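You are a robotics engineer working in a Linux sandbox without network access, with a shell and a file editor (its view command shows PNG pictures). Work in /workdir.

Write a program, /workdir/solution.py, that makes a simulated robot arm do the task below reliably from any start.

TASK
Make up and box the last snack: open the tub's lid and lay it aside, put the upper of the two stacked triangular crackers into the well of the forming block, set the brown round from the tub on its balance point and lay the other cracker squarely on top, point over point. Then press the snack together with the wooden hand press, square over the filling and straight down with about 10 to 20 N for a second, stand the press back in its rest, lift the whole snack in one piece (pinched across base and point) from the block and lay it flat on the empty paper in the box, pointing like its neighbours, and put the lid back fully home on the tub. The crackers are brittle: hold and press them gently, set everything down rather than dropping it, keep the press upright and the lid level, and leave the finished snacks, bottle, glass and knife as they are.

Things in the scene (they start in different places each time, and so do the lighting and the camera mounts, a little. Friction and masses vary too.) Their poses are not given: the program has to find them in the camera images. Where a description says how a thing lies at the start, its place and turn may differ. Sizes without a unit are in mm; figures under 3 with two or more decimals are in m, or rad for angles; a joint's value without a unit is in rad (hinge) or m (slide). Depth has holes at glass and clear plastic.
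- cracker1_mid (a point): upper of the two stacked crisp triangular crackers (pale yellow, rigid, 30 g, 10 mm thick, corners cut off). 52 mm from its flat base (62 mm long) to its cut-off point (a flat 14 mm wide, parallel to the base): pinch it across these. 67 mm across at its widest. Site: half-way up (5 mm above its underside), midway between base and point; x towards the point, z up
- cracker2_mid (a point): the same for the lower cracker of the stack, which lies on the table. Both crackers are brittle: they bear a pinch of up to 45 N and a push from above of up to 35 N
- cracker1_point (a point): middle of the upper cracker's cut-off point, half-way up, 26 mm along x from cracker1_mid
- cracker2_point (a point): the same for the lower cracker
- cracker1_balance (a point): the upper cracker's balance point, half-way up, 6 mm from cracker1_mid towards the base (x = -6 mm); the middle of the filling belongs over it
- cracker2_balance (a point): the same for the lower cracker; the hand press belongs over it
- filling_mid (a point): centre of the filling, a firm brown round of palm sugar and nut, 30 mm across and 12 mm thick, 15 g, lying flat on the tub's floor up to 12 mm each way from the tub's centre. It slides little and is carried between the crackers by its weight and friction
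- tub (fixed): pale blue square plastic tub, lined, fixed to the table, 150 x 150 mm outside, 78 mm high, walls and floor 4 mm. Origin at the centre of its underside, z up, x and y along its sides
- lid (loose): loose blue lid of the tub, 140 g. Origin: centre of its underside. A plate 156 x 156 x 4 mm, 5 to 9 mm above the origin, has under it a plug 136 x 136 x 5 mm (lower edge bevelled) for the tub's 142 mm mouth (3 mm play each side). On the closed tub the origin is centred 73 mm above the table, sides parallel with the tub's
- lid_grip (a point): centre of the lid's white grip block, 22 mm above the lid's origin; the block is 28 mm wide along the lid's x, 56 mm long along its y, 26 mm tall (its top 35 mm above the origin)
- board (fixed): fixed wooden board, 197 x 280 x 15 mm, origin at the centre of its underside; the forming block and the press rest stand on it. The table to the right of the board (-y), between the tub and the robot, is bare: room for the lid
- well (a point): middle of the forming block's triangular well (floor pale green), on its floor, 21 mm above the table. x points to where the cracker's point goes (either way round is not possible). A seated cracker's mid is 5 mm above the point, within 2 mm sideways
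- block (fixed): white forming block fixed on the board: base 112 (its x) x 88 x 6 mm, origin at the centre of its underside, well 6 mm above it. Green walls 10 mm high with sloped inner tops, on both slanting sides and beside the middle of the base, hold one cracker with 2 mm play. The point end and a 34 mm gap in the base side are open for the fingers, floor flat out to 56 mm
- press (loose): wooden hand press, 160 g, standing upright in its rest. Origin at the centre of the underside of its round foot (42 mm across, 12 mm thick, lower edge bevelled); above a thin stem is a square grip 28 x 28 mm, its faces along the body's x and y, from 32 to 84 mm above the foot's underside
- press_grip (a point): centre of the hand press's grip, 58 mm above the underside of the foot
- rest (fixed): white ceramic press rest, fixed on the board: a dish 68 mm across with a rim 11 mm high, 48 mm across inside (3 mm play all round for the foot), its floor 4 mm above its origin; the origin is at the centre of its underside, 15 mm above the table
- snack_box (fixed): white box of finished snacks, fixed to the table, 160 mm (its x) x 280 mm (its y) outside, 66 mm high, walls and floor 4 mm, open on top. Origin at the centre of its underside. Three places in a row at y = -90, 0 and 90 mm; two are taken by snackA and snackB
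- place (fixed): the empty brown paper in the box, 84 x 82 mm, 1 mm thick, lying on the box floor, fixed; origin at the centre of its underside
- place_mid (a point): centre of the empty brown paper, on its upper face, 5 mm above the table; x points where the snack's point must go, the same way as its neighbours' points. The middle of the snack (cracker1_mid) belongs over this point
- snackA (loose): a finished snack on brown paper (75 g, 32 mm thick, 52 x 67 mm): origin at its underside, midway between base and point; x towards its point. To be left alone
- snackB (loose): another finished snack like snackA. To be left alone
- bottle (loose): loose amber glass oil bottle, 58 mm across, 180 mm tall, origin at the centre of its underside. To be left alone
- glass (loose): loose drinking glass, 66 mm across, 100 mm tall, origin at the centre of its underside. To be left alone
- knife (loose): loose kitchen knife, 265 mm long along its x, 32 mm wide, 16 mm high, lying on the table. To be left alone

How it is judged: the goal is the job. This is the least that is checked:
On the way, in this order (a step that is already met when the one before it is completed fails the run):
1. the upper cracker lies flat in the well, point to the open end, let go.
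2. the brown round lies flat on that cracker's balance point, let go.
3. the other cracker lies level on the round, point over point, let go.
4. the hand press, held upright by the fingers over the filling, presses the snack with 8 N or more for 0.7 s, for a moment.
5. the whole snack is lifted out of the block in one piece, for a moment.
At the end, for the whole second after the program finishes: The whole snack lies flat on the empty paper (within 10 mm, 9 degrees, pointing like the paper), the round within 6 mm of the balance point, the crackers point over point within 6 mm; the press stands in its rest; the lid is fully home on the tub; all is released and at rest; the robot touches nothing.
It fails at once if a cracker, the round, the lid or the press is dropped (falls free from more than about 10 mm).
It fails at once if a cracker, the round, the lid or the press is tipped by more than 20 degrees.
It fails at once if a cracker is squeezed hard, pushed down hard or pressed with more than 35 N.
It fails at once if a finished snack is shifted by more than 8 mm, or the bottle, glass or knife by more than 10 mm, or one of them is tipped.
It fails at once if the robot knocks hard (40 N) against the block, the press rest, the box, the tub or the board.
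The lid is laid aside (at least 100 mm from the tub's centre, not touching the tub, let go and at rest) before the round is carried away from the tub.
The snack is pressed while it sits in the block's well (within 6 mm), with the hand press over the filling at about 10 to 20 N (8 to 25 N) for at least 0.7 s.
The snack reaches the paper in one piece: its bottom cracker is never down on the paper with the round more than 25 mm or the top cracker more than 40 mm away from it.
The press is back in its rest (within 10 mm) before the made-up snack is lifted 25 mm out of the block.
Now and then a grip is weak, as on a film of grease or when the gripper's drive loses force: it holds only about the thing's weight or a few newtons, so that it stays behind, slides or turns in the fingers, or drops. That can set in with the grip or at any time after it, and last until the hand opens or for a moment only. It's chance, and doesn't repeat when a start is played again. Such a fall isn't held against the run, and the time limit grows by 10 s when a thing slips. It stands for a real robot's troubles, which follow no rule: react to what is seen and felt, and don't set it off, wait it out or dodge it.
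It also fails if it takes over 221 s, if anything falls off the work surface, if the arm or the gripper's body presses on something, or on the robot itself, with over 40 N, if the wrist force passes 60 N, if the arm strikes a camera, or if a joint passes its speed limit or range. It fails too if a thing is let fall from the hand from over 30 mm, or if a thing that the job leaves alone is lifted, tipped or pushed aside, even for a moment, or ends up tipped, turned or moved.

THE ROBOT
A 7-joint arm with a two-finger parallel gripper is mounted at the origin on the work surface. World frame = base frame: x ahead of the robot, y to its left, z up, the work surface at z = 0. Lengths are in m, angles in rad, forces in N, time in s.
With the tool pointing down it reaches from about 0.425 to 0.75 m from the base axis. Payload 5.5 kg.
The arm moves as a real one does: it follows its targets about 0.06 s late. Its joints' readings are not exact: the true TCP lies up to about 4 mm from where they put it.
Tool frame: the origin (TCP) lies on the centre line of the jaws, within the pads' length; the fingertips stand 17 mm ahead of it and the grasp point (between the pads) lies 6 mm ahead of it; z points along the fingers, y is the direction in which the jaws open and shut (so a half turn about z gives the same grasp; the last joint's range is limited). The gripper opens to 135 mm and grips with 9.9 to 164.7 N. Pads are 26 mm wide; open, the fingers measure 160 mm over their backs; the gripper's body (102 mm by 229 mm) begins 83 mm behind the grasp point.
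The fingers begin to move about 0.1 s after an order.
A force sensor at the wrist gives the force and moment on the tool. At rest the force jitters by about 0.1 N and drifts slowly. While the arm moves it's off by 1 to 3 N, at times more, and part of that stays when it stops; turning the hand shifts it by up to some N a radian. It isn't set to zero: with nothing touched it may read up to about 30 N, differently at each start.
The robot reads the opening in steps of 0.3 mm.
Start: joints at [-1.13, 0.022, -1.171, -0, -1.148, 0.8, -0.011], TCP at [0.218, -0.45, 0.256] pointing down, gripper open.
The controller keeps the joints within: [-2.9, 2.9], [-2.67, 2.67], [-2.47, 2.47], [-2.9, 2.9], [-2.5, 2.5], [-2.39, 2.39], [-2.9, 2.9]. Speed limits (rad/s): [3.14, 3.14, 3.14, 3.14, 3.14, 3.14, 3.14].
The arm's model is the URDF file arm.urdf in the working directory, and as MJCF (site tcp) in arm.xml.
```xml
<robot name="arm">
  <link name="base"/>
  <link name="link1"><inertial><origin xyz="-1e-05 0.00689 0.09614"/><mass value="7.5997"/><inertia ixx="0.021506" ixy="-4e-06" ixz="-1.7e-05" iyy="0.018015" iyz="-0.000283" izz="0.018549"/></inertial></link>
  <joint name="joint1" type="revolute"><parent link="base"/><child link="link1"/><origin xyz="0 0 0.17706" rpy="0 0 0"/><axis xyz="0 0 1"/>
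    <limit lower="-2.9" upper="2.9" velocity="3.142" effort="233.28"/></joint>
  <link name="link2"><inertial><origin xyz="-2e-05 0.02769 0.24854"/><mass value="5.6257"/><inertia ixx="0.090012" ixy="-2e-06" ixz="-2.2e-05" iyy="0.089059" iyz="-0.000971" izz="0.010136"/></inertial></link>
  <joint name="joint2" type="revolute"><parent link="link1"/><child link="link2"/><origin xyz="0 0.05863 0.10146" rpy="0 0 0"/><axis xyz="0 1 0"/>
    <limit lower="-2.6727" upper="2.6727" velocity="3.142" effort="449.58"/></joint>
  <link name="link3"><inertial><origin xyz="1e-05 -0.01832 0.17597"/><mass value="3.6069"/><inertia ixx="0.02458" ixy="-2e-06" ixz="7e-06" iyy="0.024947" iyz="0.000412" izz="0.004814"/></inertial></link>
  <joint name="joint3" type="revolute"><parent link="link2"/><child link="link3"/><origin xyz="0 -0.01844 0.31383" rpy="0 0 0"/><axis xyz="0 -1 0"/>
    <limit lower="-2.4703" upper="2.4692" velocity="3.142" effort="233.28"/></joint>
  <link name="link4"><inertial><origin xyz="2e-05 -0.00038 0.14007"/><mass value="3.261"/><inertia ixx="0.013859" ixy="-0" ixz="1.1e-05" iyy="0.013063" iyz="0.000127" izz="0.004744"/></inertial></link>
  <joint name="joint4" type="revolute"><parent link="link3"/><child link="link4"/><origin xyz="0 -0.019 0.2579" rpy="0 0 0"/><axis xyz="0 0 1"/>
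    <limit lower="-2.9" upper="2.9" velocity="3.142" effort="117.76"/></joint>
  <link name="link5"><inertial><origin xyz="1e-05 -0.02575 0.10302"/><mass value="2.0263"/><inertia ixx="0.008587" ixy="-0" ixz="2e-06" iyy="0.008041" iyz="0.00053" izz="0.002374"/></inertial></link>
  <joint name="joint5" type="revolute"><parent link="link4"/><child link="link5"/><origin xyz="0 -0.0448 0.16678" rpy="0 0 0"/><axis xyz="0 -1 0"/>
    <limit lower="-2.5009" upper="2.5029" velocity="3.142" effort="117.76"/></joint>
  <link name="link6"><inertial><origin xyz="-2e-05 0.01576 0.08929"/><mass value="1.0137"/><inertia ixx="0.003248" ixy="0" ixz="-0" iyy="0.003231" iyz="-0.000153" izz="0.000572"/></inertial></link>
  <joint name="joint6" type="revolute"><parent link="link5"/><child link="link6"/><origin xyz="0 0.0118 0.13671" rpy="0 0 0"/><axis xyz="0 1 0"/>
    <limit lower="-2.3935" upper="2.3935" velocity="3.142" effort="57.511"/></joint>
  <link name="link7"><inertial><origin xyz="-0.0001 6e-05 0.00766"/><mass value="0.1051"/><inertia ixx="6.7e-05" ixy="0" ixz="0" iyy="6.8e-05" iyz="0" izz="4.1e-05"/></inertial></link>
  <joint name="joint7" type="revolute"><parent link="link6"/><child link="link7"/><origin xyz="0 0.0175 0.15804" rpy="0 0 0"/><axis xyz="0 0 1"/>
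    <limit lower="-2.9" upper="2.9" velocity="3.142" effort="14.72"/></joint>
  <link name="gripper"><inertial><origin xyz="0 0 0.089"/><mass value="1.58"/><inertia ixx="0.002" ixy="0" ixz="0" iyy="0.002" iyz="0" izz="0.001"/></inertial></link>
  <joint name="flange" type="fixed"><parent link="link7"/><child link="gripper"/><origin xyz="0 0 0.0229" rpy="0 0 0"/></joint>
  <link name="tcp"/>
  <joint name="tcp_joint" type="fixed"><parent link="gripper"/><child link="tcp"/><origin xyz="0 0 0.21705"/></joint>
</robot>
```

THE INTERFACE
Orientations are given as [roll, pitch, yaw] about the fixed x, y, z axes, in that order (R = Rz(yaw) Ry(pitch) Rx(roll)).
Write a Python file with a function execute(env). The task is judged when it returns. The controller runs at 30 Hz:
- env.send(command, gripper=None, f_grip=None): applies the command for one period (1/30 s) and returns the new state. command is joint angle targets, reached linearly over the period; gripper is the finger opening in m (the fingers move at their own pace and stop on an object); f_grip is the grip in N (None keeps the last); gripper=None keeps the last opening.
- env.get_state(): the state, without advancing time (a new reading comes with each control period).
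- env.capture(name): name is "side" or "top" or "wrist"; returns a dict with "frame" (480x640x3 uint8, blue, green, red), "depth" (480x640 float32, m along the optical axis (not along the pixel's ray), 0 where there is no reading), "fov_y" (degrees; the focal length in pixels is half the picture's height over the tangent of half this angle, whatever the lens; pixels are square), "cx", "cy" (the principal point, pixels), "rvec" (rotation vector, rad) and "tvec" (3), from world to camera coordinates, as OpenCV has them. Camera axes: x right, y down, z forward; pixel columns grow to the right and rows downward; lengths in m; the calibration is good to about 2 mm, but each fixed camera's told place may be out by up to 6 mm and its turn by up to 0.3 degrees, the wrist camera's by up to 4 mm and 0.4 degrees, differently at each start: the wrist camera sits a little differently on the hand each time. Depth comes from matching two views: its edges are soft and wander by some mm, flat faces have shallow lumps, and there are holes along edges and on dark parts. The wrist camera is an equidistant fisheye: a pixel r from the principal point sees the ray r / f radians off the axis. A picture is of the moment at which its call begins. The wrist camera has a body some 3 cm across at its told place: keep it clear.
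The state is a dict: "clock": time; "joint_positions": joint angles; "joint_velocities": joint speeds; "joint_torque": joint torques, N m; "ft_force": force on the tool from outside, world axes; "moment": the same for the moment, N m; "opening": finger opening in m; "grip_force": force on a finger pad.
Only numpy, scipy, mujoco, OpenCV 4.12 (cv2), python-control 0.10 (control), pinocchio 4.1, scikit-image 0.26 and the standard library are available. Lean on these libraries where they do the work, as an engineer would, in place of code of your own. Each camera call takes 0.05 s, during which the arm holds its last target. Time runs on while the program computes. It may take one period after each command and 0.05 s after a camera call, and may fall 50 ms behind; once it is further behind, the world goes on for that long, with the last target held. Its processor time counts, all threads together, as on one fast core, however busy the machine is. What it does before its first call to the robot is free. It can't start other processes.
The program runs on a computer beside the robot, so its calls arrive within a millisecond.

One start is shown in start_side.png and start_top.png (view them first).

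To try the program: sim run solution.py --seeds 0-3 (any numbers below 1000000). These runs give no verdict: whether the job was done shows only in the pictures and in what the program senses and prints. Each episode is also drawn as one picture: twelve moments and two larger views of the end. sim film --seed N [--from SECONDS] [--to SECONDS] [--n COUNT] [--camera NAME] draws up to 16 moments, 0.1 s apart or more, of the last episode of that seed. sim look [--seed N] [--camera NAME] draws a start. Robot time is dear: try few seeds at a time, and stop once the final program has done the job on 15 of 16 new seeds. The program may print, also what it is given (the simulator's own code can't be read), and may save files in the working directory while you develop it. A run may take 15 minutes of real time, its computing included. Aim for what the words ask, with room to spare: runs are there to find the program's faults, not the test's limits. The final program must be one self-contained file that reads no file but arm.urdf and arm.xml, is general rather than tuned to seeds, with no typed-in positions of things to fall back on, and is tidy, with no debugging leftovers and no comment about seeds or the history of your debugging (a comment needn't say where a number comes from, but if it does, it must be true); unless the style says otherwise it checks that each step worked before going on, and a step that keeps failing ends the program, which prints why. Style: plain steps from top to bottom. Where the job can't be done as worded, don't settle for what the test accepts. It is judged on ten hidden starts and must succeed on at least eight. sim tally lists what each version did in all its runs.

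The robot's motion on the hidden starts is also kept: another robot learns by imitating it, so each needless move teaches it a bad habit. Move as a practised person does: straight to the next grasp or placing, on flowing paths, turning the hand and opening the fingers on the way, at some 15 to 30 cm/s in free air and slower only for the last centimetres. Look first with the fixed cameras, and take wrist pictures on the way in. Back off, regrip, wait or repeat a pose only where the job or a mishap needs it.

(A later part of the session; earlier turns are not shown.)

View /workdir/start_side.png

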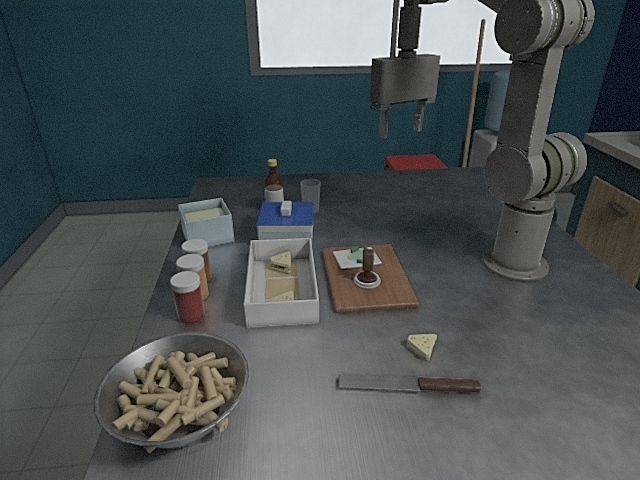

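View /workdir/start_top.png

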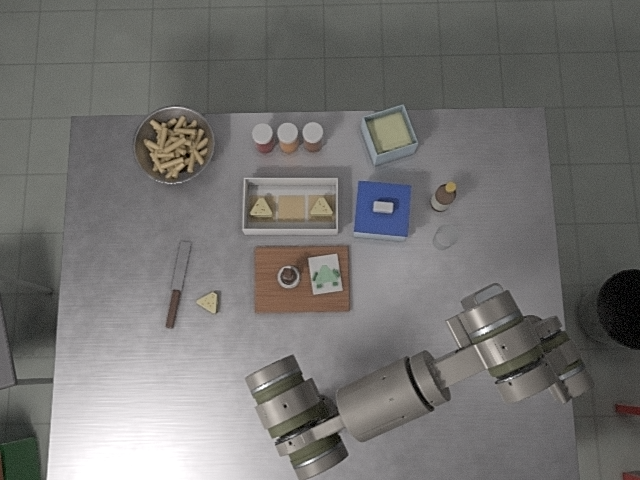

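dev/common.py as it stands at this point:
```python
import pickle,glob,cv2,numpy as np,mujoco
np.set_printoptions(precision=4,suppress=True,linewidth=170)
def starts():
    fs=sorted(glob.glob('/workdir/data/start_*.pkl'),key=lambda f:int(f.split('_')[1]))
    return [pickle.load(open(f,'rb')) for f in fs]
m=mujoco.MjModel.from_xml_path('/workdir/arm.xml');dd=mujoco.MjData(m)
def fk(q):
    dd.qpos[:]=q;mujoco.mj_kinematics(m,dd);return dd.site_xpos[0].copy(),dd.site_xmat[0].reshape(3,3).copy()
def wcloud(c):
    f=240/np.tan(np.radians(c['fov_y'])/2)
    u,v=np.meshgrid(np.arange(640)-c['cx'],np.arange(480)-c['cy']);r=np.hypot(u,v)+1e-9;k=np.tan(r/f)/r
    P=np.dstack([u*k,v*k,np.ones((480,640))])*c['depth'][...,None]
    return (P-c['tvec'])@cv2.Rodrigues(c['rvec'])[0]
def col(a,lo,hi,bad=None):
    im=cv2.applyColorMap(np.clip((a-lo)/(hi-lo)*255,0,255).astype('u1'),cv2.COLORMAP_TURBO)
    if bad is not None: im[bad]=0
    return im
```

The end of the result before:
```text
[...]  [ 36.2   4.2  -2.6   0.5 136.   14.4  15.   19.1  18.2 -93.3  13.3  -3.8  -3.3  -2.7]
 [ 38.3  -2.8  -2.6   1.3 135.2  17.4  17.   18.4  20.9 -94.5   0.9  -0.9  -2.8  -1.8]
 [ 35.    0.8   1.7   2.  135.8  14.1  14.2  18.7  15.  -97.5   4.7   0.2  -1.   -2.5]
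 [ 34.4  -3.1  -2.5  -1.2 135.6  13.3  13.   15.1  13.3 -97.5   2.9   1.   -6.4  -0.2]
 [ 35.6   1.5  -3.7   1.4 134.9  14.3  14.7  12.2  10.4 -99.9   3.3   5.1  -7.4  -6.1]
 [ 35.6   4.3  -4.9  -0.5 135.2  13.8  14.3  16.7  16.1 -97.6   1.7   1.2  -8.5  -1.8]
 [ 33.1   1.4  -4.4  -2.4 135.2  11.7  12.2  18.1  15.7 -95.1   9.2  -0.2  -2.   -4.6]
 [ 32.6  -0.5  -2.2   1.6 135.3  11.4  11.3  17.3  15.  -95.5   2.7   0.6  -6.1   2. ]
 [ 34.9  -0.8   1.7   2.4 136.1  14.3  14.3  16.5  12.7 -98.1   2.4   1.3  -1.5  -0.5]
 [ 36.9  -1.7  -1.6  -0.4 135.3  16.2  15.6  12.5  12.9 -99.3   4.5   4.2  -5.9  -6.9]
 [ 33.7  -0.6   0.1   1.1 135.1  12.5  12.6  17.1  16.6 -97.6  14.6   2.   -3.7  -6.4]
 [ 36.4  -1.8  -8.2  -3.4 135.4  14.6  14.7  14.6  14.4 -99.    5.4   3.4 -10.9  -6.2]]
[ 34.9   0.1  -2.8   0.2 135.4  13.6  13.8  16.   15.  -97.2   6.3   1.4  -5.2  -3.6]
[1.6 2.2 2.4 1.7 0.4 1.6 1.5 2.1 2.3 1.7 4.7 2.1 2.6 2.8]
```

```bash
cd /workdir; cat >> dev/common.py <<'E'
def ortho(c,z,xr=(.8,.25),yr=(.45,-.5),res=.002,key='frame'):
    f=240/np.tan(np.radians(c['fov_y'])/2)
    X,Y=np.meshgrid(np.arange(*xr,-res),np.arange(*yr,-res),indexing='ij')
    P=np.dstack([X,Y,X*0+z])@cv2.Rodrigues(c['rvec'])[0].T+c['tvec']
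    return cv2.remap(c[key],(P[...,0]/P[...,2]*f+c['cx']).astype('f4'),(P[...,1]/P[...,2]*f+c['cy']).astype('f4'),cv2.INTER_LINEAR)
E
cat > dev/v5.py <<'E'
from common import *
D=starts();rows=[]
for d in [D[i] for i in(0,2,3,5,13)]:
    im=ortho(d['top'],.02).astype('f4');L=np.log(cv2.GaussianBlur(im,(0,0),.8)+4)
    y=(L[...,1]-L[...,0]);r=L[...,2]-L[...,1];print(np.median(y),np.median(r));y-=np.median(y);r-=np.median(r)
    rows.append(np.hstack([im.astype('u1'),col(y,-.2,.6),col(r,-.4,.6),ortho(d['side'],.02)]))
cv2.imwrite('pics/a.png',np.vstack(rows))
E
python dev/v5.py
```

View /workdir/pics/a.png

```text
-0.0008893013 -0.0013036728
0.003206253 0.021173954
0.023221493 -0.019985199
-0.0049905777 -0.024664879
0.0047130585 0.0012741089
```

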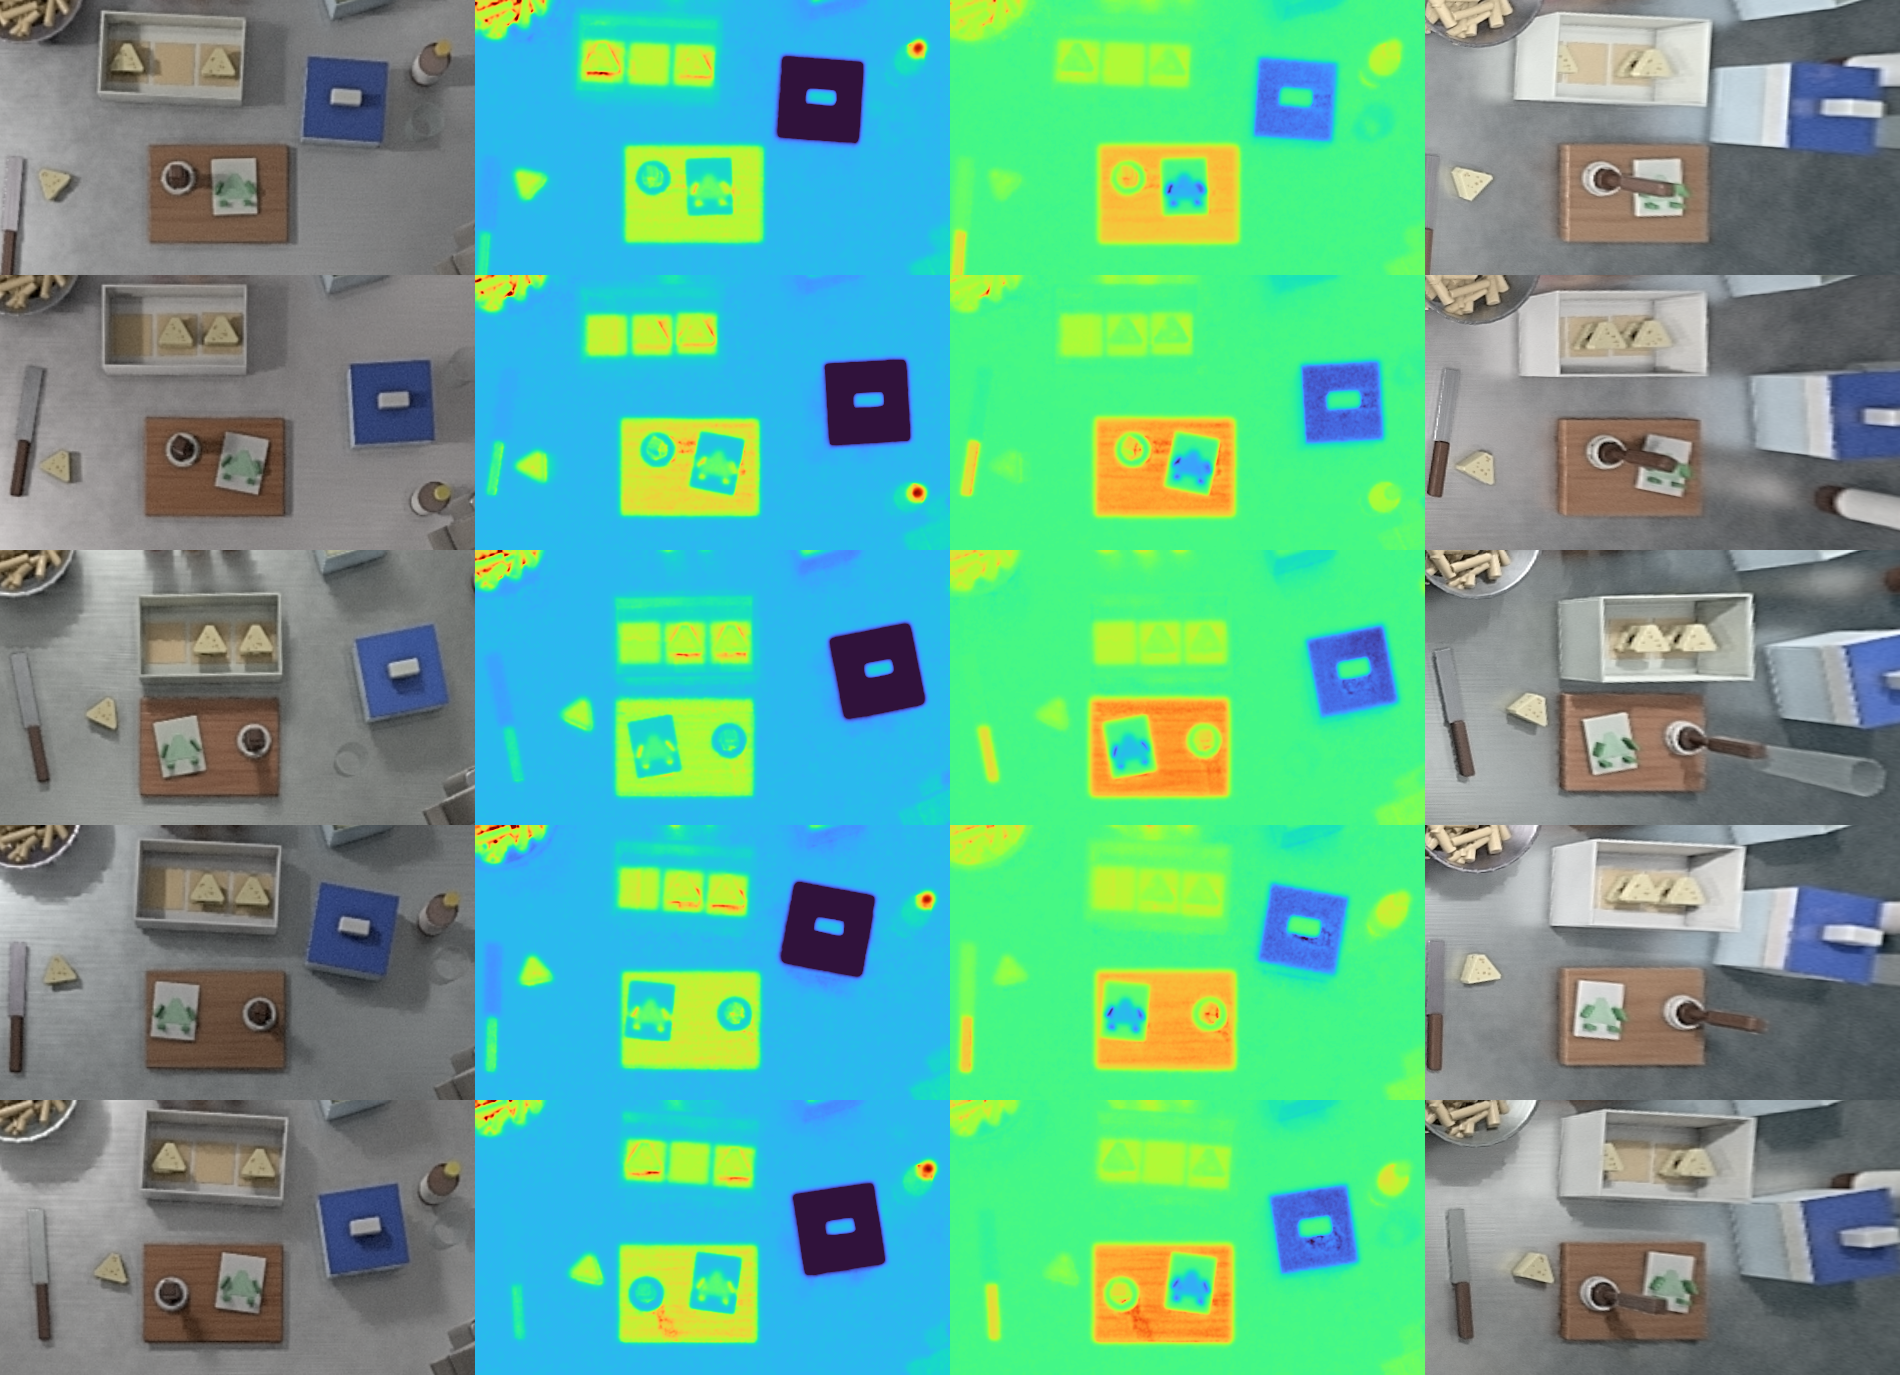

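```bash
cd /workdir; cat > dev/base.py <<'E'
import os
import cv2
import mujoco
import numpy as np
cv2.setNumThreads(1)
DT=1/30
TIP=.017
def wrap(a,period=2*np.pi): return (a+period/2)%period-period/2
def rot(a): return np.array([[np.cos(a),-np.sin(a)],[np.sin(a),np.cos(a)]])
class Kin:
    def __init__(s):
        s.m=mujoco.MjModel.from_xml_path('arm.xml');s.d=mujoco.MjData(s.m)
    def fk(s,q):
        s.d.qpos[:]=q;mujoco.mj_kinematics(s.m,s.d);R=s.d.site_xmat[0].reshape(3,3).copy()
        return s.d.site_xpos[0]+TIP*R[:,2],R
    def ik(s,pose,q):
        c,n=np.cos(pose[3]),np.sin(pose[3]);G=np.array([[c,n,0],[n,-c,0],[0,0,-1]])
        q=q.copy();u=np.clip((np.hypot(*pose[:2])-.5)/.25,0,1);q[3]=0;q[5]=.8+.6*u*u*(3-2*u)
        J=np.zeros((6,7));free=[0,1,2,4,6]
        for _ in range(10):
            p,R=s.fk(q);e=np.r_[pose[:3]-p,.5*np.cross(R.T,G.T).sum(0)]
            if abs(e).max()<1e-5:break
            mujoco.mj_comPos(s.m,s.d);mujoco.mj_jac(s.m,s.d,J[:3],J[3:],p,s.m.site_bodyid[0])
            q[free]+=np.linalg.lstsq(J[:,free],e,rcond=None)[0]
        return q
def plan(c,z):
    f=240/np.tan(np.radians(c['fov_y'])/2)
    X,Y=np.meshgrid(np.arange(.2,.8,.002),np.arange(-.55,.5,.002))
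    P=np.dstack([X,Y,X*0+z])@cv2.Rodrigues(c['rvec'])[0].T+c['tvec']
    im=cv2.remap(c['frame'],(P[...,0]/P[...,2]*f+c['cx']).astype('f4'),(P[...,1]/P[...,2]*f+c['cy']).astype('f4'),1)
    L=np.log(cv2.GaussianBlur(im.astype('f4'),(0,0),.8)+4);y=L[...,1]-L[...,0];r=L[...,2]-L[...,1]
    return y-np.median(y),r-np.median(r)
def blobs(m):
    cs=cv2.findContours(m.astype('u1'),cv2.RETR_EXTERNAL,cv2.CHAIN_APPROX_NONE)[0]
    return sorted(cs,key=cv2.contourArea,reverse=True)
def xy(c): return np.array(cv2.minAreaRect(c)[0])*.002+[.2,-.55]
def coarse(c):
    o={}
    y,r=plan(c,.082);o['lid']=xy(blobs(y<-.3)[0])
    y,r=plan(c,.02);b=cv2.convexHull(blobs(r>.22)[0]);M=cv2.fillConvexPoly(np.zeros(y.shape,'u1'),b,1)
    h=blobs((cv2.erode(M,np.ones((3,3)))>0)&(y<.17));o['well']=xy(h[0]);o['rest']=xy(h[1])
    m=(y>.2)&(r<.22)&(cv2.dilate(M,np.ones((7,7)))==0)
    for b in blobs(m):
        if 450<cv2.contourArea(b)<900 and xy(b)[0]<.6:o['cr']=xy(b)
    for b in blobs(cv2.morphologyEx(m.astype('u1'),cv2.MORPH_CLOSE,np.ones((7,7)))):
        if max(cv2.minAreaRect(b)[1])>120 and min(cv2.minAreaRect(b)[1])<55:o['box']=xy(b)
    return o
E
cat > dev/survey.py <<'E'
exec(open('/workdir/dev/base.py').read())
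import pickle
def execute(env):
    K=Kin();s=env.get_state();q=s['joint_positions'].copy();p,R=K.fk(q);cur=np.r_[p,np.arctan2(R[1,0],R[0,0])]
    log=[];caps=[]
    def cap(tag,n='wrist'): caps.append((tag,env.get_state(),env.capture(n)))
    def tick(pose,g=None,f=None):
        nonlocal q,cur,s
        q=K.ik(pose,q);cur=pose.copy();s=env.send(q,g,f);log.append((pose.copy(),q.copy(),s))
    def go(t,g=None,v=.2,snap=None):
        t=np.array(t,float);a=cur.copy();n=int(max(np.linalg.norm(t[:3]-a[:3])/v,abs(t[3]-a[3]),.5)*30)
        for i in range(1,n+1):
            u=i/n;tick(a+(t-a)*u**3*(10-15*u+6*u*u),g)
            if snap and i==int(n*.7):cap(snap)
        for i in range(5):tick(t)
    cap('top','top');cap('start');o=coarse(caps[0][2]);print(o);h=np.pi/2
    go([*o['lid'],.22,h],.06);go([*o['lid'],.15,h]);cap('lid')
    go([*o['rest'],.16,h],.06);cap('press')
    go([*o['well'],.16,h],.07,snap='wellmoving');cap('well16');go([*o['well'],.07,h]);cap('well7');go([*o['well'],.14,h])
    go([*o['box'],.12,h]);cap('box');go([*o['box'],.16,h])
    go([*o['cr'],.16,h]);go([*o['cr'],.07,h]);cap('cr');go([*o['cr'],.07,h+1.2]);cap('cr2')
    t=o['cr']+[-.1,0];go([*t,.07,h],.03);cap('table');go([*t,.008,h]);cap('table0')
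    f0=s['ft_force'][2]
    while s['ft_force'][2]-f0<10 and cur[2]>-.008: tick(cur-[0,0,.004*DT,0])
    for i in range(15):tick(cur)
    go([*t,.05,h]);
    for i in range(30):tick(cur,.1)
    pickle.dump((caps,log,o),open('/workdir/data/survey_%d.pkl'%os.getpid(),'wb'))
E
sim run dev/survey.py --seeds 0,3; ls data
```

```text
seed 0: stopped at 7.18 s: the program stopped with an error, or used up its computing time (7.18 s)
  peaks (forces smoothed over 0.04 s; joint_speed as a share of its limit): {'wrist_N': 5.87, 'joint_speed': 0.37}
  printed:
    Traceback (most recent call last):
      File "/workdir/dev/survey.py", line 20, in execute
        go([*o['box'],.12,h]);cap('box');go([*o['box'],.16,h])
             ~^^^^^^^
    KeyError: 'box'
    {'lid': array([ 0.53340439, -0.3235769 ]), 'well': array([ 0.42507693, -0.03261536]), 'rest': array([0.452, 0.086])}
seed 3: stopped at 7.32 s: the program stopped with an error, or used up its computing time (7.32 s)
  peaks (forces smoothed over 0.04 s; joint_speed as a share of its limit): {'wrist_N': 5.94, 'joint_speed': 0.34}
  printed:
    Traceback (most recent call last):
      File "/workdir/dev/survey.py", line 20, in execute
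        go([*o['box'],.12,h]);cap('box');go([*o['box'],.16,h])
             ~^^^^^^^
    KeyError: 'box'
    {'lid': array([ 0.58741113, -0.23224365]), 'well': array([ 0.42801816, -0.01761713]), 'rest': array([0.445, 0.095])}
seed 0 drawn, picture: /workdir/pics/film_18_0.png
seed 3 drawn, picture: /workdir/pics/film_18_3.png
2 run
start_0_958.pkl
start_10_2889.pkl
start_11_2892.pkl
start_12_2898.pkl
start_13_2895.pkl
start_14_3466.pkl
start_15_3612.pkl
start_1_952.pkl
start_2_948.pkl
start_3_951.pkl
start_4_1703.pkl
start_5_1706.pkl
start_6_2142.pkl
start_7_2139.pkl
start_8_2135.pkl
start_9_2141.pkl
```

```bash
cd /workdir; cat > dev/v6.py <<'E'
from common import *
from base import *
for d in starts():
    y,r=plan(d['top'],.02)
    m=(y>.2)&(r<.24)&(r>-.08)
    m=cv2.morphologyEx(m.astype('u1'),cv2.MORPH_OPEN,np.ones((5,5)))
    print([(xy(b).round(2).tolist(),int(cv2.contourArea(b)*4),[round(float(np.median(k[cv2.drawContours(m*0,[b],0,1,-1)>0])),2) for k in(y,r)]) for b in blobs(m)[:6]])
E
python dev/v6.py
```

```text
[([0.68, 0.19], 5132, [0.24, 0.1]), ([0.67, 0.01], 4824, [0.24, 0.09]), ([0.76, 0.4], 4780, [0.26, 0.13]), ([0.67, 0.1], 4650, [0.23, 0.12]), ([0.7, -0.43], 912, [0.33, 0.13]), ([0.44, 0.35], 908, [0.22, 0.06])]
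[([0.77, 0.42], 5602, [0.25, 0.13]), ([0.64, 0.03], 4926, [0.25, 0.1]), ([0.63, 0.12], 4922, [0.25, 0.1]), ([0.63, 0.21], 4868, [0.24, 0.13]), ([0.39, 0.28], 1136, [0.24, 0.06]), ([0.8, 0.32], 32, [0.24, 0.14])]
[([0.77, 0.42], 5302, [0.25, 0.11]), ([0.68, 0.1], 4738, [0.24, 0.07]), ([0.68, 0.19], 4672, [0.24, 0.11]), ([0.68, 0.01], 4642, [0.24, 0.08]), ([0.36, -0.43], 1004, [0.33, 0.06]), ([0.42, 0.34], 982, [0.23, 0.04])]
[([0.63, 0.12], 1882, [0.22, 0.14]), ([0.63, -0.05], 1464, [0.22, 0.08]), ([0.76, 0.42], 1234, [0.28, 0.16]), ([0.59, -0.06], 1164, [0.26, 0.12]), ([0.59, 0.03], 1056, [0.26, 0.12]), ([0.62, 0.03], 990, [0.22, 0.08])]
[([0.76, 0.4], 6492, [0.26, 0.1]), ([0.69, 0.13], 5252, [0.26, 0.07]), ([0.68, -0.05], 4948, [0.26, 0.06]), ([0.69, 0.04], 4946, [0.25, 0.09]), ([0.33, -0.04], 3140, [0.25, 0.23]), ([0.33, 0.1], 1552, [0.24, 0.23])]
[([0.66, -0.05], 4588, [0.24, 0.11]), ([0.67, 0.03], 4574, [0.24, 0.11]), ([0.67, 0.12], 4476, [0.23, 0.14]), ([0.78, 0.36], 1462, [0.26, 0.15]), ([0.78, 0.44], 1082, [0.28, 0.16]), ([0.51, 0.33], 922, [0.23, 0.08])]
[([0.67, 0.01], 4404, [0.23, 0.07]), ([0.68, 0.11], 4310, [0.23, 0.1]), ([0.68, 0.2], 4224, [0.24, 0.08]), ([0.78, 0.4], 1336, [0.27, 0.12]), ([0.52, -0.41], 960, [0.31, 0.11]), ([0.41, 0.31], 800, [0.22, 0.04])]
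[([0.66, 0.15], 5064, [0.24, 0.13]), ([0.65, 0.06], 4870, [0.23, 0.12]), ([0.64, -0.03], 4766, [0.23, 0.14]), ([0.78, 0.41], 3618, [0.25, 0.15]), ([0.48, -0.48], 1148, [0.33, 0.09]), ([0.36, 0.32], 812, [0.22, 0.08])]
[([0.76, 0.39], 6126, [0.25, 0.12]), ([0.69, 0.05], 4068, [0.22, 0.11]), ([0.69, -0.04], 3900, [0.23, 0.07]), ([0.69, 0.14], 3662, [0.23, 0.07]), ([0.41, 0.32], 908, [0.23, 0.05]), ([0.47, 0.02], 202, [0.21, 0.23])]
[([0.76, 0.42], 7758, [0.26, 0.13]), ([0.66, 0.04], 4816, [0.24, 0.1]), ([0.67, -0.05], 4808, [0.25, 0.1]), ([0.66, 0.13], 4708, [0.25, 0.13]), ([0.41, 0.36], 1082, [0.24, 0.06]), ([0.51, -0.44], 1040, [0.34, 0.09])]
[([0.76, 0.41], 6214, [0.25, 0.12]), ([0.66, -0.01], 4818, [0.25, 0.08]), ([0.66, 0.08], 4764, [0.24, 0.12]), ([0.67, 0.17], 4590, [0.24, 0.08]), ([0.63, -0.45], 1214, [0.37, 0.04]), ([0.4, 0.35], 896, [0.22, 0.05])]
[([0.64, 0.1], 4650, [0.24, 0.1]), ([0.64, -0.08], 4546, [0.23, 0.12]), ([0.64, 0.01], 4168, [0.23, 0.09]), ([0.65, -0.46], 1166, [0.35, 0.04]), ([0.78, 0.39], 842, [0.32, 0.16]), ([0.76, 0.42], 822, [0.27, 0.13])]
[([0.7, -0.0], 3936, [0.23, 0.1]), ([0.71, 0.09], 2578, [0.22, 0.09]), ([0.7, 0.16], 1296, [0.21, 0.13]), ([0.6, -0.47], 844, [0.32, 0.11]), ([0.68, 0.09], 766, [0.25, 0.12]), ([0.38, 0.26], 496, [0.21, 0.07])]
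[([0.68, 0.02], 4072, [0.22, 0.12]), ([0.67, -0.07], 4040, [0.23, 0.09]), ([0.68, 0.11], 3398, [0.23, 0.08]), ([0.77, 0.41], 1242, [0.28, 0.14]), ([0.66, -0.45], 1026, [0.35, 0.06]), ([0.47, 0.23], 854, [0.22, 0.06])]
[([0.76, 0.4], 6284, [0.26, 0.13]), ([0.63, 0.07], 5098, [0.26, 0.11]), ([0.61, 0.24], 5036, [0.25, 0.11]), ([0.62, 0.15], 4840, [0.24, 0.13]), ([0.33, 0.38], 1292, [0.25, 0.07]), ([0.55, -0.44], 1028, [0.34, 0.13])]
[([0.65, -0.07], 3780, [0.22, 0.09]), ([0.67, 0.03], 2400, [0.22, 0.04]), ([0.34, -0.02], 960, [0.21, 0.23]), ([0.61, -0.51], 906, [0.33, 0.03]), ([0.63, 0.03], 822, [0.24, 0.08]), ([0.39, -0.08], 820, [0.21, 0.23])]
```

```bash
cd /workdir; sed -i 's/m=(y>.2)&(r<.22)&/m=(y>.145)\&(r<.19)\&/; s/(y<.17)/(r<.15)/; s/450<cv2/350<cv2/' dev/base.py; cat > dev/v6.py <<'E'
from common import *
from base import *
for d in starts(): print(coarse(d['top']))
E
python dev/v6.py
```

```text
{'lid': array([ 0.5874, -0.2322]), 'well': array([ 0.4278, -0.0184]), 'rest': array([0.445, 0.094]), 'cr': array([0.438, 0.346]), 'box': array([0.6738, 0.1052])}
{'lid': array([ 0.5193, -0.3391]), 'well': array([ 0.4367, -0.0169]), 'rest': array([0.463, 0.111]), 'cr': array([0.3916, 0.2824]), 'box': array([0.6329, 0.1203])}
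{'lid': array([ 0.5334, -0.3236]), 'well': array([ 0.4247, -0.0331]), 'rest': array([0.4515, 0.0855]), 'cr': array([0.4224, 0.3322]), 'box': array([0.6819, 0.0982])}
{'lid': array([ 0.5443, -0.3421]), 'well': array([0.4081, 0.0918]), 'rest': array([ 0.42 , -0.058]), 'cr': array([0.4725, 0.2403]), 'box': array([0.616, 0.031])}
{'lid': array([ 0.6173, -0.2333]), 'well': array([0.4065, 0.0959]), 'rest': array([ 0.412, -0.056]), 'cr': array([0.445 , 0.3601]), 'box': array([0.687 , 0.0373])}
{'lid': array([ 0.5775, -0.2467]), 'well': array([0.4292, 0.1012]), 'rest': array([ 0.423, -0.069]), 'cr': array([0.5041, 0.3273]), 'box': array([0.6685, 0.034 ])}
{'lid': array([ 0.6317, -0.2415]), 'well': array([ 0.4307, -0.0379]), 'rest': array([0.451, 0.118]), 'cr': array([0.411 , 0.3141]), 'box': array([0.6753, 0.1065])}
{'lid': array([ 0.6052, -0.3247]), 'well': array([ 0.4328, -0.0607]), 'rest': array([0.448, 0.077]), 'cr': array([0.3598, 0.3108]), 'box': array([0.6496, 0.061 ])}
{'lid': array([ 0.581, -0.341]), 'well': array([ 0.434, -0.061]), 'rest': array([0.424, 0.075]), 'cr': array([0.408, 0.314]), 'box': array([0.6894, 0.047 ])}
{'lid': array([ 0.516 , -0.2568]), 'well': array([ 0.4394, -0.0412]), 'rest': array([0.4435, 0.0715]), 'cr': array([0.413, 0.36 ]), 'box': array([0.6664, 0.0378])}
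{'lid': array([ 0.5317, -0.2728]), 'well': array([0.4319, 0.0577]), 'rest': array([ 0.4348, -0.0536]), 'cr': array([0.3986, 0.3559]), 'box': array([0.6637, 0.0803])}
{'lid': array([ 0.483, -0.251]), 'well': array([0.4221, 0.1013]), 'rest': array([ 0.429, -0.028]), 'cr': array([0.415, 0.22 ]), 'box': array([0.638, 0.011])}
{'lid': array([ 0.555, -0.298]), 'well': array([0.4385, 0.0926]), 'rest': array([ 0.441, -0.068]), 'cr': array([0.3685, 0.2525])}
{'lid': array([ 0.53  , -0.2682]), 'well': array([ 0.4352, -0.0302]), 'rest': array([0.413, 0.109]), 'cr': array([0.461, 0.227]), 'box': array([0.6747, 0.0229])}
{'lid': array([ 0.5958, -0.2735]), 'well': array([ 0.4402, -0.0483]), 'rest': array([0.453, 0.085]), 'cr': array([0.3246, 0.3702]), 'box': array([0.6213, 0.1571])}
Traceback (most recent call last):
  File "/workdir/dev/v6.py", line 3, in <module>
    for d in starts(): print(coarse(d['top']))
                             ~~~~~~^^^^^^^^^^
  File "/workdir/dev/base.py", line 41, in coarse
    h=blobs((cv2.erode(M,np.ones((3,3)))>0)&(r<.15));o['well']=xy(h[0]);o['rest']=xy(h[1])
                                                                                     ~^^^
IndexError: list index out of range
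```

```bash
cd /workdir; sim run dev/survey.py --seeds 0,2,3; cat > dev/v7.py <<'E'
from common import *
S=[pickle.load(open(f,'rb')) for f in sorted(glob.glob('data/survey*'))]
for k,(caps,log,o) in enumerate(S):
    ims=[c['frame'] for t,s,c in caps if t not in('top','start','table0')]
    cv2.imwrite('pics/s%d.png'%k,np.vstack([np.hstack(ims[i:i+3]) for i in(0,3,6)]))
    for t,s,c in caps[1:]:
        p,R=fk(s['joint_positions']);W=wcloud(c);T=(W-p)@R;Rc=cv2.Rodrigues(c['rvec'])[0]
        tb=(c['depth']>0)&(abs(W[...,2])<.008)&(T[...,2]>.018);A=np.c_[np.ones(tb.sum()),T[...,0][tb],T[...,1][tb]]
        print(t,p,R.T@(-Rc.T@c['tvec']-p),np.linalg.lstsq(A,W[...,2][tb],rcond=None)[0])
caps,log,o=S[0]
for pose,q,s in log[-110:]:
    p,R=fk(s['joint_positions']);print(round(s['clock'],2),(pose[2]*1000).round(2),((p+.017*R[:,2]-pose[:3])*1000).round(2),s['ft_force'].round(1),round(s['opening'],4))
E
python dev/v7.py
```

```text
seed 0: ran (21.17 s)
  peaks (forces smoothed over 0.04 s; joint_speed as a share of its limit): {'wrist_N': 16.22, 'joint_speed': 0.66}
  printed:
    {'lid': array([ 0.53340439, -0.3235769 ]), 'well': array([ 0.42473584, -0.0330755 ]), 'rest': array([0.45150002, 0.0855    ]), 'cr': array([0.42240001, 0.33220001]), 'box': array([0.68186511, 0.09817914])}
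seed 2: ran (20.95 s, 0.08 s of it while the program computed)
  peaks (forces smoothed over 0.04 s; joint_speed as a share of its limit): {'wrist_N': 11.97, 'joint_speed': 0.66}
  printed:
    {'lid': array([ 0.51931494, -0.3391153 ]), 'well': array([ 0.43667566, -0.01694592]), 'rest': array([0.463, 0.111]), 'cr': array([0.39159459, 0.28243243]), 'box': array([0.63288043, 0.12034271])}
seed 3: ran (21.17 s)
  peaks (forces smoothed over 0.04 s; joint_speed as a share of its limit): {'wrist_N': 15.96, 'joint_speed': 0.65}
  printed:
    {'lid': array([ 0.58741113, -0.23224365]), 'well': array([ 0.42784204, -0.01841925]), 'rest': array([0.445, 0.094]), 'cr': array([0.43800006, 0.34600012]), 'box': array([0.67380112, 0.10522101])}
seed 0 drawn, picture: /workdir/pics/film_21_0.png
seed 2 drawn, picture: /workdir/pics/film_21_2.png
seed 3 drawn, picture: /workdir/pics/film_21_3.png
3 run
start [ 0.2182 -0.4495  0.255 ] [ 0.0925  0.0046 -0.1778] [ 0.0015 -0.0066 -0.0094]
lid [ 0.5346 -0.3244  0.1665] [ 0.0925  0.0046 -0.1778] [ 0.0017 -0.0068 -0.0037]
press [0.4514 0.0855 0.1772] [ 0.0925  0.0046 -0.1778] [ 0.0026 -0.0072  0.0032]
wellmoving [0.4346 0.0125 0.1768] [ 0.0925  0.0046 -0.1778] [ 0.0023 -0.0028  0.0027]
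well16 [ 0.4248 -0.0319  0.1769] [ 0.0925  0.0046 -0.1778] [ 0.0021 -0.0015  0.0016]
well7 [ 0.423  -0.0327  0.0863] [ 0.0925  0.0046 -0.1778] [ 0.0019 -0.0034 -0.0001]
box [0.6823 0.0973 0.1367] [ 0.0925  0.0046 -0.1778] [ 0.0041 -0.0139  0.0001]
cr [0.4209 0.3311 0.0864] [ 0.0925  0.0046 -0.1778] [ 0.0018 -0.0007 -0.0002]
cr2 [0.4217 0.3318 0.0867] [ 0.0925  0.0046 -0.1778] [ 0.0019 -0.0074 -0.0038]
table [0.3238 0.3334 0.0878] [ 0.0925  0.0046 -0.1778] [ 0.0019  0.0002 -0.0002]
table0 [0.3223 0.3321 0.0266] [ 0.0925  0.0046 -0.1778] [ 0.002  -0.     -0.0002]
start [ 0.2182 -0.4495  0.255 ] [ 0.0925  0.0046 -0.1778] [ 0.0021 -0.0051 -0.0009]
lid [ 0.5205 -0.34    0.1665] [ 0.0925  0.0046 -0.1778] [ 0.0019 -0.0056  0.0049]
press [0.4629 0.111  0.1771] [ 0.0925  0.0046 -0.1778] [ 0.0027 -0.0055  0.0103]
wellmoving [0.4475 0.0271 0.1776] [ 0.0925  0.0046 -0.1778] [ 0.0025 -0.0018  0.0102]
well16 [ 0.4376 -0.0159  0.1772] [ 0.0925  0.0046 -0.1778] [ 0.0023 -0.0005  0.0096]
well7 [ 0.4349 -0.0167  0.0865] [ 0.0925  0.0046 -0.1778] [0.0022 0.0013 0.0126]
box [0.6337 0.1192 0.1365] [ 0.0925  0.0046 -0.1778] [ 0.0038 -0.0113  0.007 ]
cr [0.3898 0.2813 0.0861] [ 0.0925  0.0046 -0.1778] [0.0016 0.0004 0.0088]
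cr2 [0.3909 0.2821 0.0868] [ 0.0925  0.0046 -0.1778] [ 0.0016 -0.0062  0.0048]
table [0.2934 0.2839 0.0879] [ 0.0925  0.0046 -0.1778] [0.0016 0.0014 0.0086]
table0 [0.2917 0.2826 0.0263] [ 0.0925  0.0046 -0.1778] [0.0014 0.0014 0.0086]
start [ 0.2182 -0.4495  0.255 ] [ 0.0925  0.0046 -0.1778] [ 0.0037 -0.0069 -0.007 ]
lid [ 0.5887 -0.2329  0.1665] [ 0.0925  0.0046 -0.1778] [ 0.0036 -0.0068 -0.0003]
press [0.4449 0.0941 0.1771] [ 0.0925  0.0046 -0.1778] [ 0.0039 -0.0052  0.0031]
wellmoving [0.4349 0.03   0.1769] [ 0.0925  0.0046 -0.1778] [ 0.0039 -0.0044  0.0033]
well16 [ 0.4278 -0.0172  0.177 ] [ 0.0925  0.0046 -0.1778] [ 0.0039 -0.0033  0.0032]
well7 [ 0.426  -0.0181  0.0863] [ 0.0925  0.0046 -0.1778] [ 0.0035 -0.0041  0.0024]
box [0.6743 0.1042 0.1367] [ 0.0925  0.0046 -0.1778] [ 0.005  -0.0105  0.0023]
cr [0.4365 0.345  0.0868] [ 0.0925  0.0046 -0.1778] [ 0.0034 -0.001   0.0022]
cr2 [0.4374 0.3457 0.087 ] [ 0.0925  0.0046 -0.1778] [ 0.0034 -0.0076 -0.0011]
table [0.3394 0.347  0.0873] [ 0.0925  0.0046 -0.1778] [ 0.0034 -0.0003  0.0022]
table0 [0.3379 0.3459 0.0266] [ 0.0925  0.0046 -0.1778] [ 0.0033 -0.0003  0.0023]
16.23 5.73 [0.06 0.05 0.28] [ 4.5  4.3 -8.2] 0.0301
16.27 5.6 [0.05 0.05 0.26] [ 4.5  3.8 -7.9] 0.0301
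16.3 5.47 [0.04 0.05 0.24] [ 4.5  3.9 -8.2] 0.0301
16.33 5.33 [0.04 0.04 0.24] [ 4.3  4.2 -7.9] 0.0301
16.37 5.2 [0.03 0.04 0.23] [ 4.2  3.8 -7.9] 0.0301
16.4 5.07 [0.04 0.04 0.22] [ 3.9  3.9 -8. ] 0.0301
16.43 4.93 [0.03 0.04 0.22] [ 4.   3.7 -7.9] 0.0301
16.47 4.8 [0.03 0.03 0.21] [ 4.2  4.1 -8.1] 0.0301
16.5 4.67 [0.03 0.03 0.21] [ 4.6  4.3 -8.2] 0.0301
16.53 4.53 [0.03 0.04 0.21] [ 4.3  4.3 -8. ] 0.0301
16.57 4.4 [0.03 0.03 0.21] [ 4.6  4.5 -8.1] 0.0301
16.6 4.27 [0.03 0.04 0.21] [ 4.5  4.1 -8. ] 0.0301
16.63 4.13 [0.03 0.03 0.2 ] [ 4.5  4.3 -8.2] 0.0301
16.67 4.0 [0.03 0.04 0.21] [ 4.4  4.4 -8.1] 0.0301
16.7 3.87 [0.03 0.04 0.21] [ 4.2  4.4 -8.3] 0.0301
16.73 3.73 [0.03 0.04 0.2 ] [ 4.4  4.6 -8. ] 0.0301
16.77 3.6 [0.03 0.04 0.2 ] [ 4.2  4.2 -8.3] 0.0301
16.8 3.47 [0.04 0.03 0.21] [ 4.6  4.3 -8.1] 0.0301
16.83 3.33 [0.04 0.04 0.21] [ 4.5  4.4 -8.3] 0.0301
16.87 3.2 [0.04 0.03 0.21] [ 4.6  4.3 -8.3] 0.0301
16.9 3.07 [0.04 0.04 0.21] [ 4.9  4.3 -8.1] 0.0301
16.93 2.93 [0.03 0.03 0.2 ] [ 4.9  3.9 -8.2] 0.0301
16.97 2.8 [0.03 0.04 0.2 ] [ 4.3  3.8 -8.3] 0.0301
17.0 2.67 [0.03 0.03 0.21] [ 4.5  3.9 -8.1] 0.0301
17.03 2.53 [0.03 0.04 0.21] [ 4.4  4.  -7.8] 0.0301
17.07 2.4 [0.03 0.04 0.2 ] [ 4.6  3.8 -8.1] 0.0301
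17.1 2.27 [0.04 0.04 0.21] [ 4.8  4.4 -7.8] 0.0301
17.13 2.13 [0.03 0.04 0.21] [ 4.5  4.2 -7.7] 0.0301
17.17 2.0 [0.03 0.03 0.2 ] [ 4.4  4.1 -7.8] 0.0301
17.2 1.87 [0.04 0.03 0.21] [ 4.6  3.9 -8.1] 0.0301
17.23 1.73 [0.04 0.04 0.2 ] [ 4.5  3.8 -7.9] 0.0301
17.27 1.6 [0.04 0.04 0.21] [ 4.5  4.1 -8.2] 0.0301
17.3 1.47 [0.04 0.03 0.2 ] [ 4.2  4.  -8.2] 0.0301
17.33 1.33 [0.04 0.04 0.21] [ 4.5  4.1 -8.3] 0.0301
17.37 1.2 [0.03 0.04 0.2 ] [ 4.4  4.  -8.3] 0.0301
17.4 1.07 [0.04 0.04 0.21] [ 4.2  3.9 -8.1] 0.0301
17.43 0.93 [0.04 0.04 0.21] [ 4.4  3.8 -8.5] 0.0301
17.47 0.8 [0.04 0.05 0.21] [ 4.5  3.6 -8.3] 0.0301
17.5 0.67 [0.04 0.04 0.21] [ 4.2  3.7 -8.3] 0.0301
17.53 0.53 [0.03 0.04 0.2 ] [ 4.4  3.9 -8.9] 0.0301
17.57 0.4 [0.03 0.04 0.2 ] [ 4.2  4.3 -9. ] 0.0301
17.6 0.27 [0.04 0.04 0.22] [ 3.4  3.  -4. ] 0.0301
17.63 0.13 [0.05 0.05 0.35] [ 1.9  1.7 -1.1] 0.0301
17.67 -0.0 [0.06 0.06 0.48] [1.1 0.8 1.2] 0.0301
17.7 -0.13 [0.06 0.06 0.59] [ 0.3 -0.   4.1] 0.0301
17.73 -0.13 [0.08 0.06 0.59] [-0.5 -0.8  6. ] 0.0301
17.77 -0.13 [0.07 0.06 0.59] [-0.7 -1.1  6.2] 0.0301
17.8 -0.13 [0.08 0.06 0.59] [-0.5 -0.7  6.2] 0.0301
17.83 -0.13 [0.07 0.06 0.59] [-0.6 -0.9  6. ] 0.0301
17.87 -0.13 [0.07 0.06 0.59] [-0.4 -1.2  6.3] 0.0301
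17.9 -0.13 [0.07 0.06 0.59] [-0.5 -0.9  6.3] 0.0301
17.93 -0.13 [0.07 0.06 0.58] [-0.3 -0.9  6.3] 0.0301
17.97 -0.13 [0.08 0.06 0.59] [-0.5 -1.1  6.1] 0.0301
18.0 -0.13 [0.07 0.05 0.59] [-0.3 -0.8  6.3] 0.0301
18.03 -0.13 [0.07 0.06 0.59] [-0.3 -1.   6.3] 0.0301
18.07 -0.13 [0.07 0.06 0.59] [-0.5 -0.8  6.3] 0.0301
18.1 -0.13 [0.07 0.06 0.59] [-0.3 -1.1  6.1] 0.0301
18.13 -0.13 [0.07 0.06 0.59] [-0.4 -0.9  6.4] 0.0301
18.17 -0.13 [0.08 0.07 0.6 ] [-0.4 -0.8  6.2] 0.0301
18.2 -0.13 [0.07 0.06 0.59] [-0.4 -0.9  6.1] 0.0301
18.23 0.0 [0.07 0.06 0.45] [-0.4 -1.2  6.2] 0.0301
18.27 0.83 [ 0.07  0.06 -0.37] [-0.4 -0.8  6. ] 0.0301
18.3 2.77 [ 0.08  0.06 -2.31] [-0.1 -1.1  6.2] 0.0301
18.33 5.98 [ 0.06  0.05 -5.52] [2.3 1.1 4.7] 0.0301
18.37 10.39 [-0.43 -0.42 -9.49] [ 3.8  3.4 -9.3] 0.0301
18.4 15.78 [ -1.31  -1.31 -13.23] [  4.5   4.6 -10.3] 0.0301
18.43 21.81 [ -2.28  -2.28 -16.17] [  3.3   4.2 -10.1] 0.0301
18.47 28.06 [ -2.95  -2.96 -17.89] [  4.1   3.8 -11.1] 0.0301
18.5 34.09 [ -3.19  -3.2  -18.38] [ 3.3  3.3 -9.6] 0.0301
18.53 39.48 [ -3.16  -3.17 -17.8 ] [ 3.5  4.1 -7.1] 0.0301
18.57 43.89 [ -3.    -3.01 -16.39] [ 3.8  5.  -6.4] 0.0301
18.6 47.1 [ -2.82  -2.84 -14.43] [ 3.   5.4 -7. ] 0.0301
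18.63 49.04 [ -2.68  -2.69 -12.17] [ 4.1  5.1 -7.6] 0.0301
18.67 49.87 [-2.52 -2.53 -9.71] [ 4.4  3.7 -7.7] 0.0301
18.7 50.0 [-2.28 -2.29 -7.49] [ 5.   3.8 -7.3] 0.0301
18.73 50.0 [-2.   -2.   -6.02] [ 4.3  4.4 -7.2] 0.0301
18.77 50.0 [-1.71 -1.71 -5.1 ] [ 4.3  4.1 -7.7] 0.0301
18.8 50.0 [-1.45 -1.45 -4.46] [ 4.4  4.9 -8.1] 0.0301
18.83 50.0 [-1.24 -1.24 -3.91] [ 4.3  5.1 -8.2] 0.0301
18.87 50.0 [-1.08 -1.08 -3.4 ] [ 4.4  4.5 -8.4] 0.0301
18.9 50.0 [-0.93 -0.93 -2.92] [ 4.8  4.1 -8.4] 0.0301
18.93 50.0 [-0.78 -0.78 -2.47] [ 4.8  4.3 -8.7] 0.0301
18.97 50.0 [-0.66 -0.65 -2.07] [ 4.4  4.2 -8.5] 0.0301
19.0 50.0 [-0.52 -0.52 -1.71] [ 4.2  3.4 -8.4] 0.0324
19.03 50.0 [-0.42 -0.42 -1.4 ] [ 4.4  4.  -8.3] 0.037
19.07 50.0 [-0.32 -0.31 -1.13] [ 4.2  3.9 -8.4] 0.0425
19.1 50.0 [-0.24 -0.24 -0.91] [ 4.7  4.  -8.2] 0.0487
19.13 50.0 [-0.17 -0.17 -0.73] [ 4.5  4.  -8.2] 0.0553
19.17 50.0 [-0.13 -0.12 -0.59] [ 4.7  4.3 -8.2] 0.0618
19.2 50.0 [-0.09 -0.08 -0.47] [ 4.4  4.2 -8.1] 0.0683
19.23 50.0 [-0.06 -0.06 -0.37] [ 4.3  4.7 -8. ] 0.0752
19.27 50.0 [-0.04 -0.03 -0.3 ] [ 4.3  4.4 -8.4] 0.0817
19.3 50.0 [-0.02 -0.01 -0.24] [ 4.1  4.3 -8.3] 0.0886
19.33 50.0 [-0.02  0.02 -0.19] [ 4.7  3.6 -8.8] 0.0942
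19.37 50.0 [-0.1   0.12 -0.15] [ 4.1  4.1 -8.8] 0.0971
19.4 50.0 [-0.15  0.18 -0.12] [ 4.1  3.9 -8.7] 0.0984
19.43 50.0 [-0.19  0.24 -0.09] [ 4.3  4.4 -8.3] 0.0994
19.47 50.0 [-0.22  0.27 -0.07] [ 4.1  4.2 -8.4] 0.0997
19.5 50.0 [-0.22  0.3  -0.05] [ 4.3  4.3 -8.4] 0.0997
19.53 50.0 [-0.25  0.3  -0.05] [ 4.4  4.3 -8.5] 0.1001
19.57 50.0 [-0.25  0.31 -0.04] [ 4.6  4.1 -8.2] 0.1001
19.6 50.0 [-0.26  0.32 -0.03] [ 4.7  4.4 -8.4] 0.1001
19.63 50.0 [-0.26  0.33 -0.02] [ 4.7  4.5 -8.4] 0.1001
19.67 50.0 [-0.26  0.34 -0.01] [ 4.3  4.5 -8.4] 0.1001
19.7 50.0 [-0.27  0.33 -0.02] [ 4.6  4.3 -8.7] 0.1001
19.73 50.0 [-0.27  0.34 -0.01] [ 4.6  4.3 -8.1] 0.1001
19.77 50.0 [-0.27  0.34 -0.01] [ 4.7  4.4 -8.3] 0.1001
19.8 50.0 [-0.27  0.34 -0.01] [ 4.5  4.7 -8.3] 0.1001
19.83 50.0 [-0.27  0.33 -0.01] [ 4.5  4.4 -8.4] 0.1001
19.87 50.0 [-0.27  0.34 -0.  ] [ 4.5  4.1 -8.2] 0.1001
```

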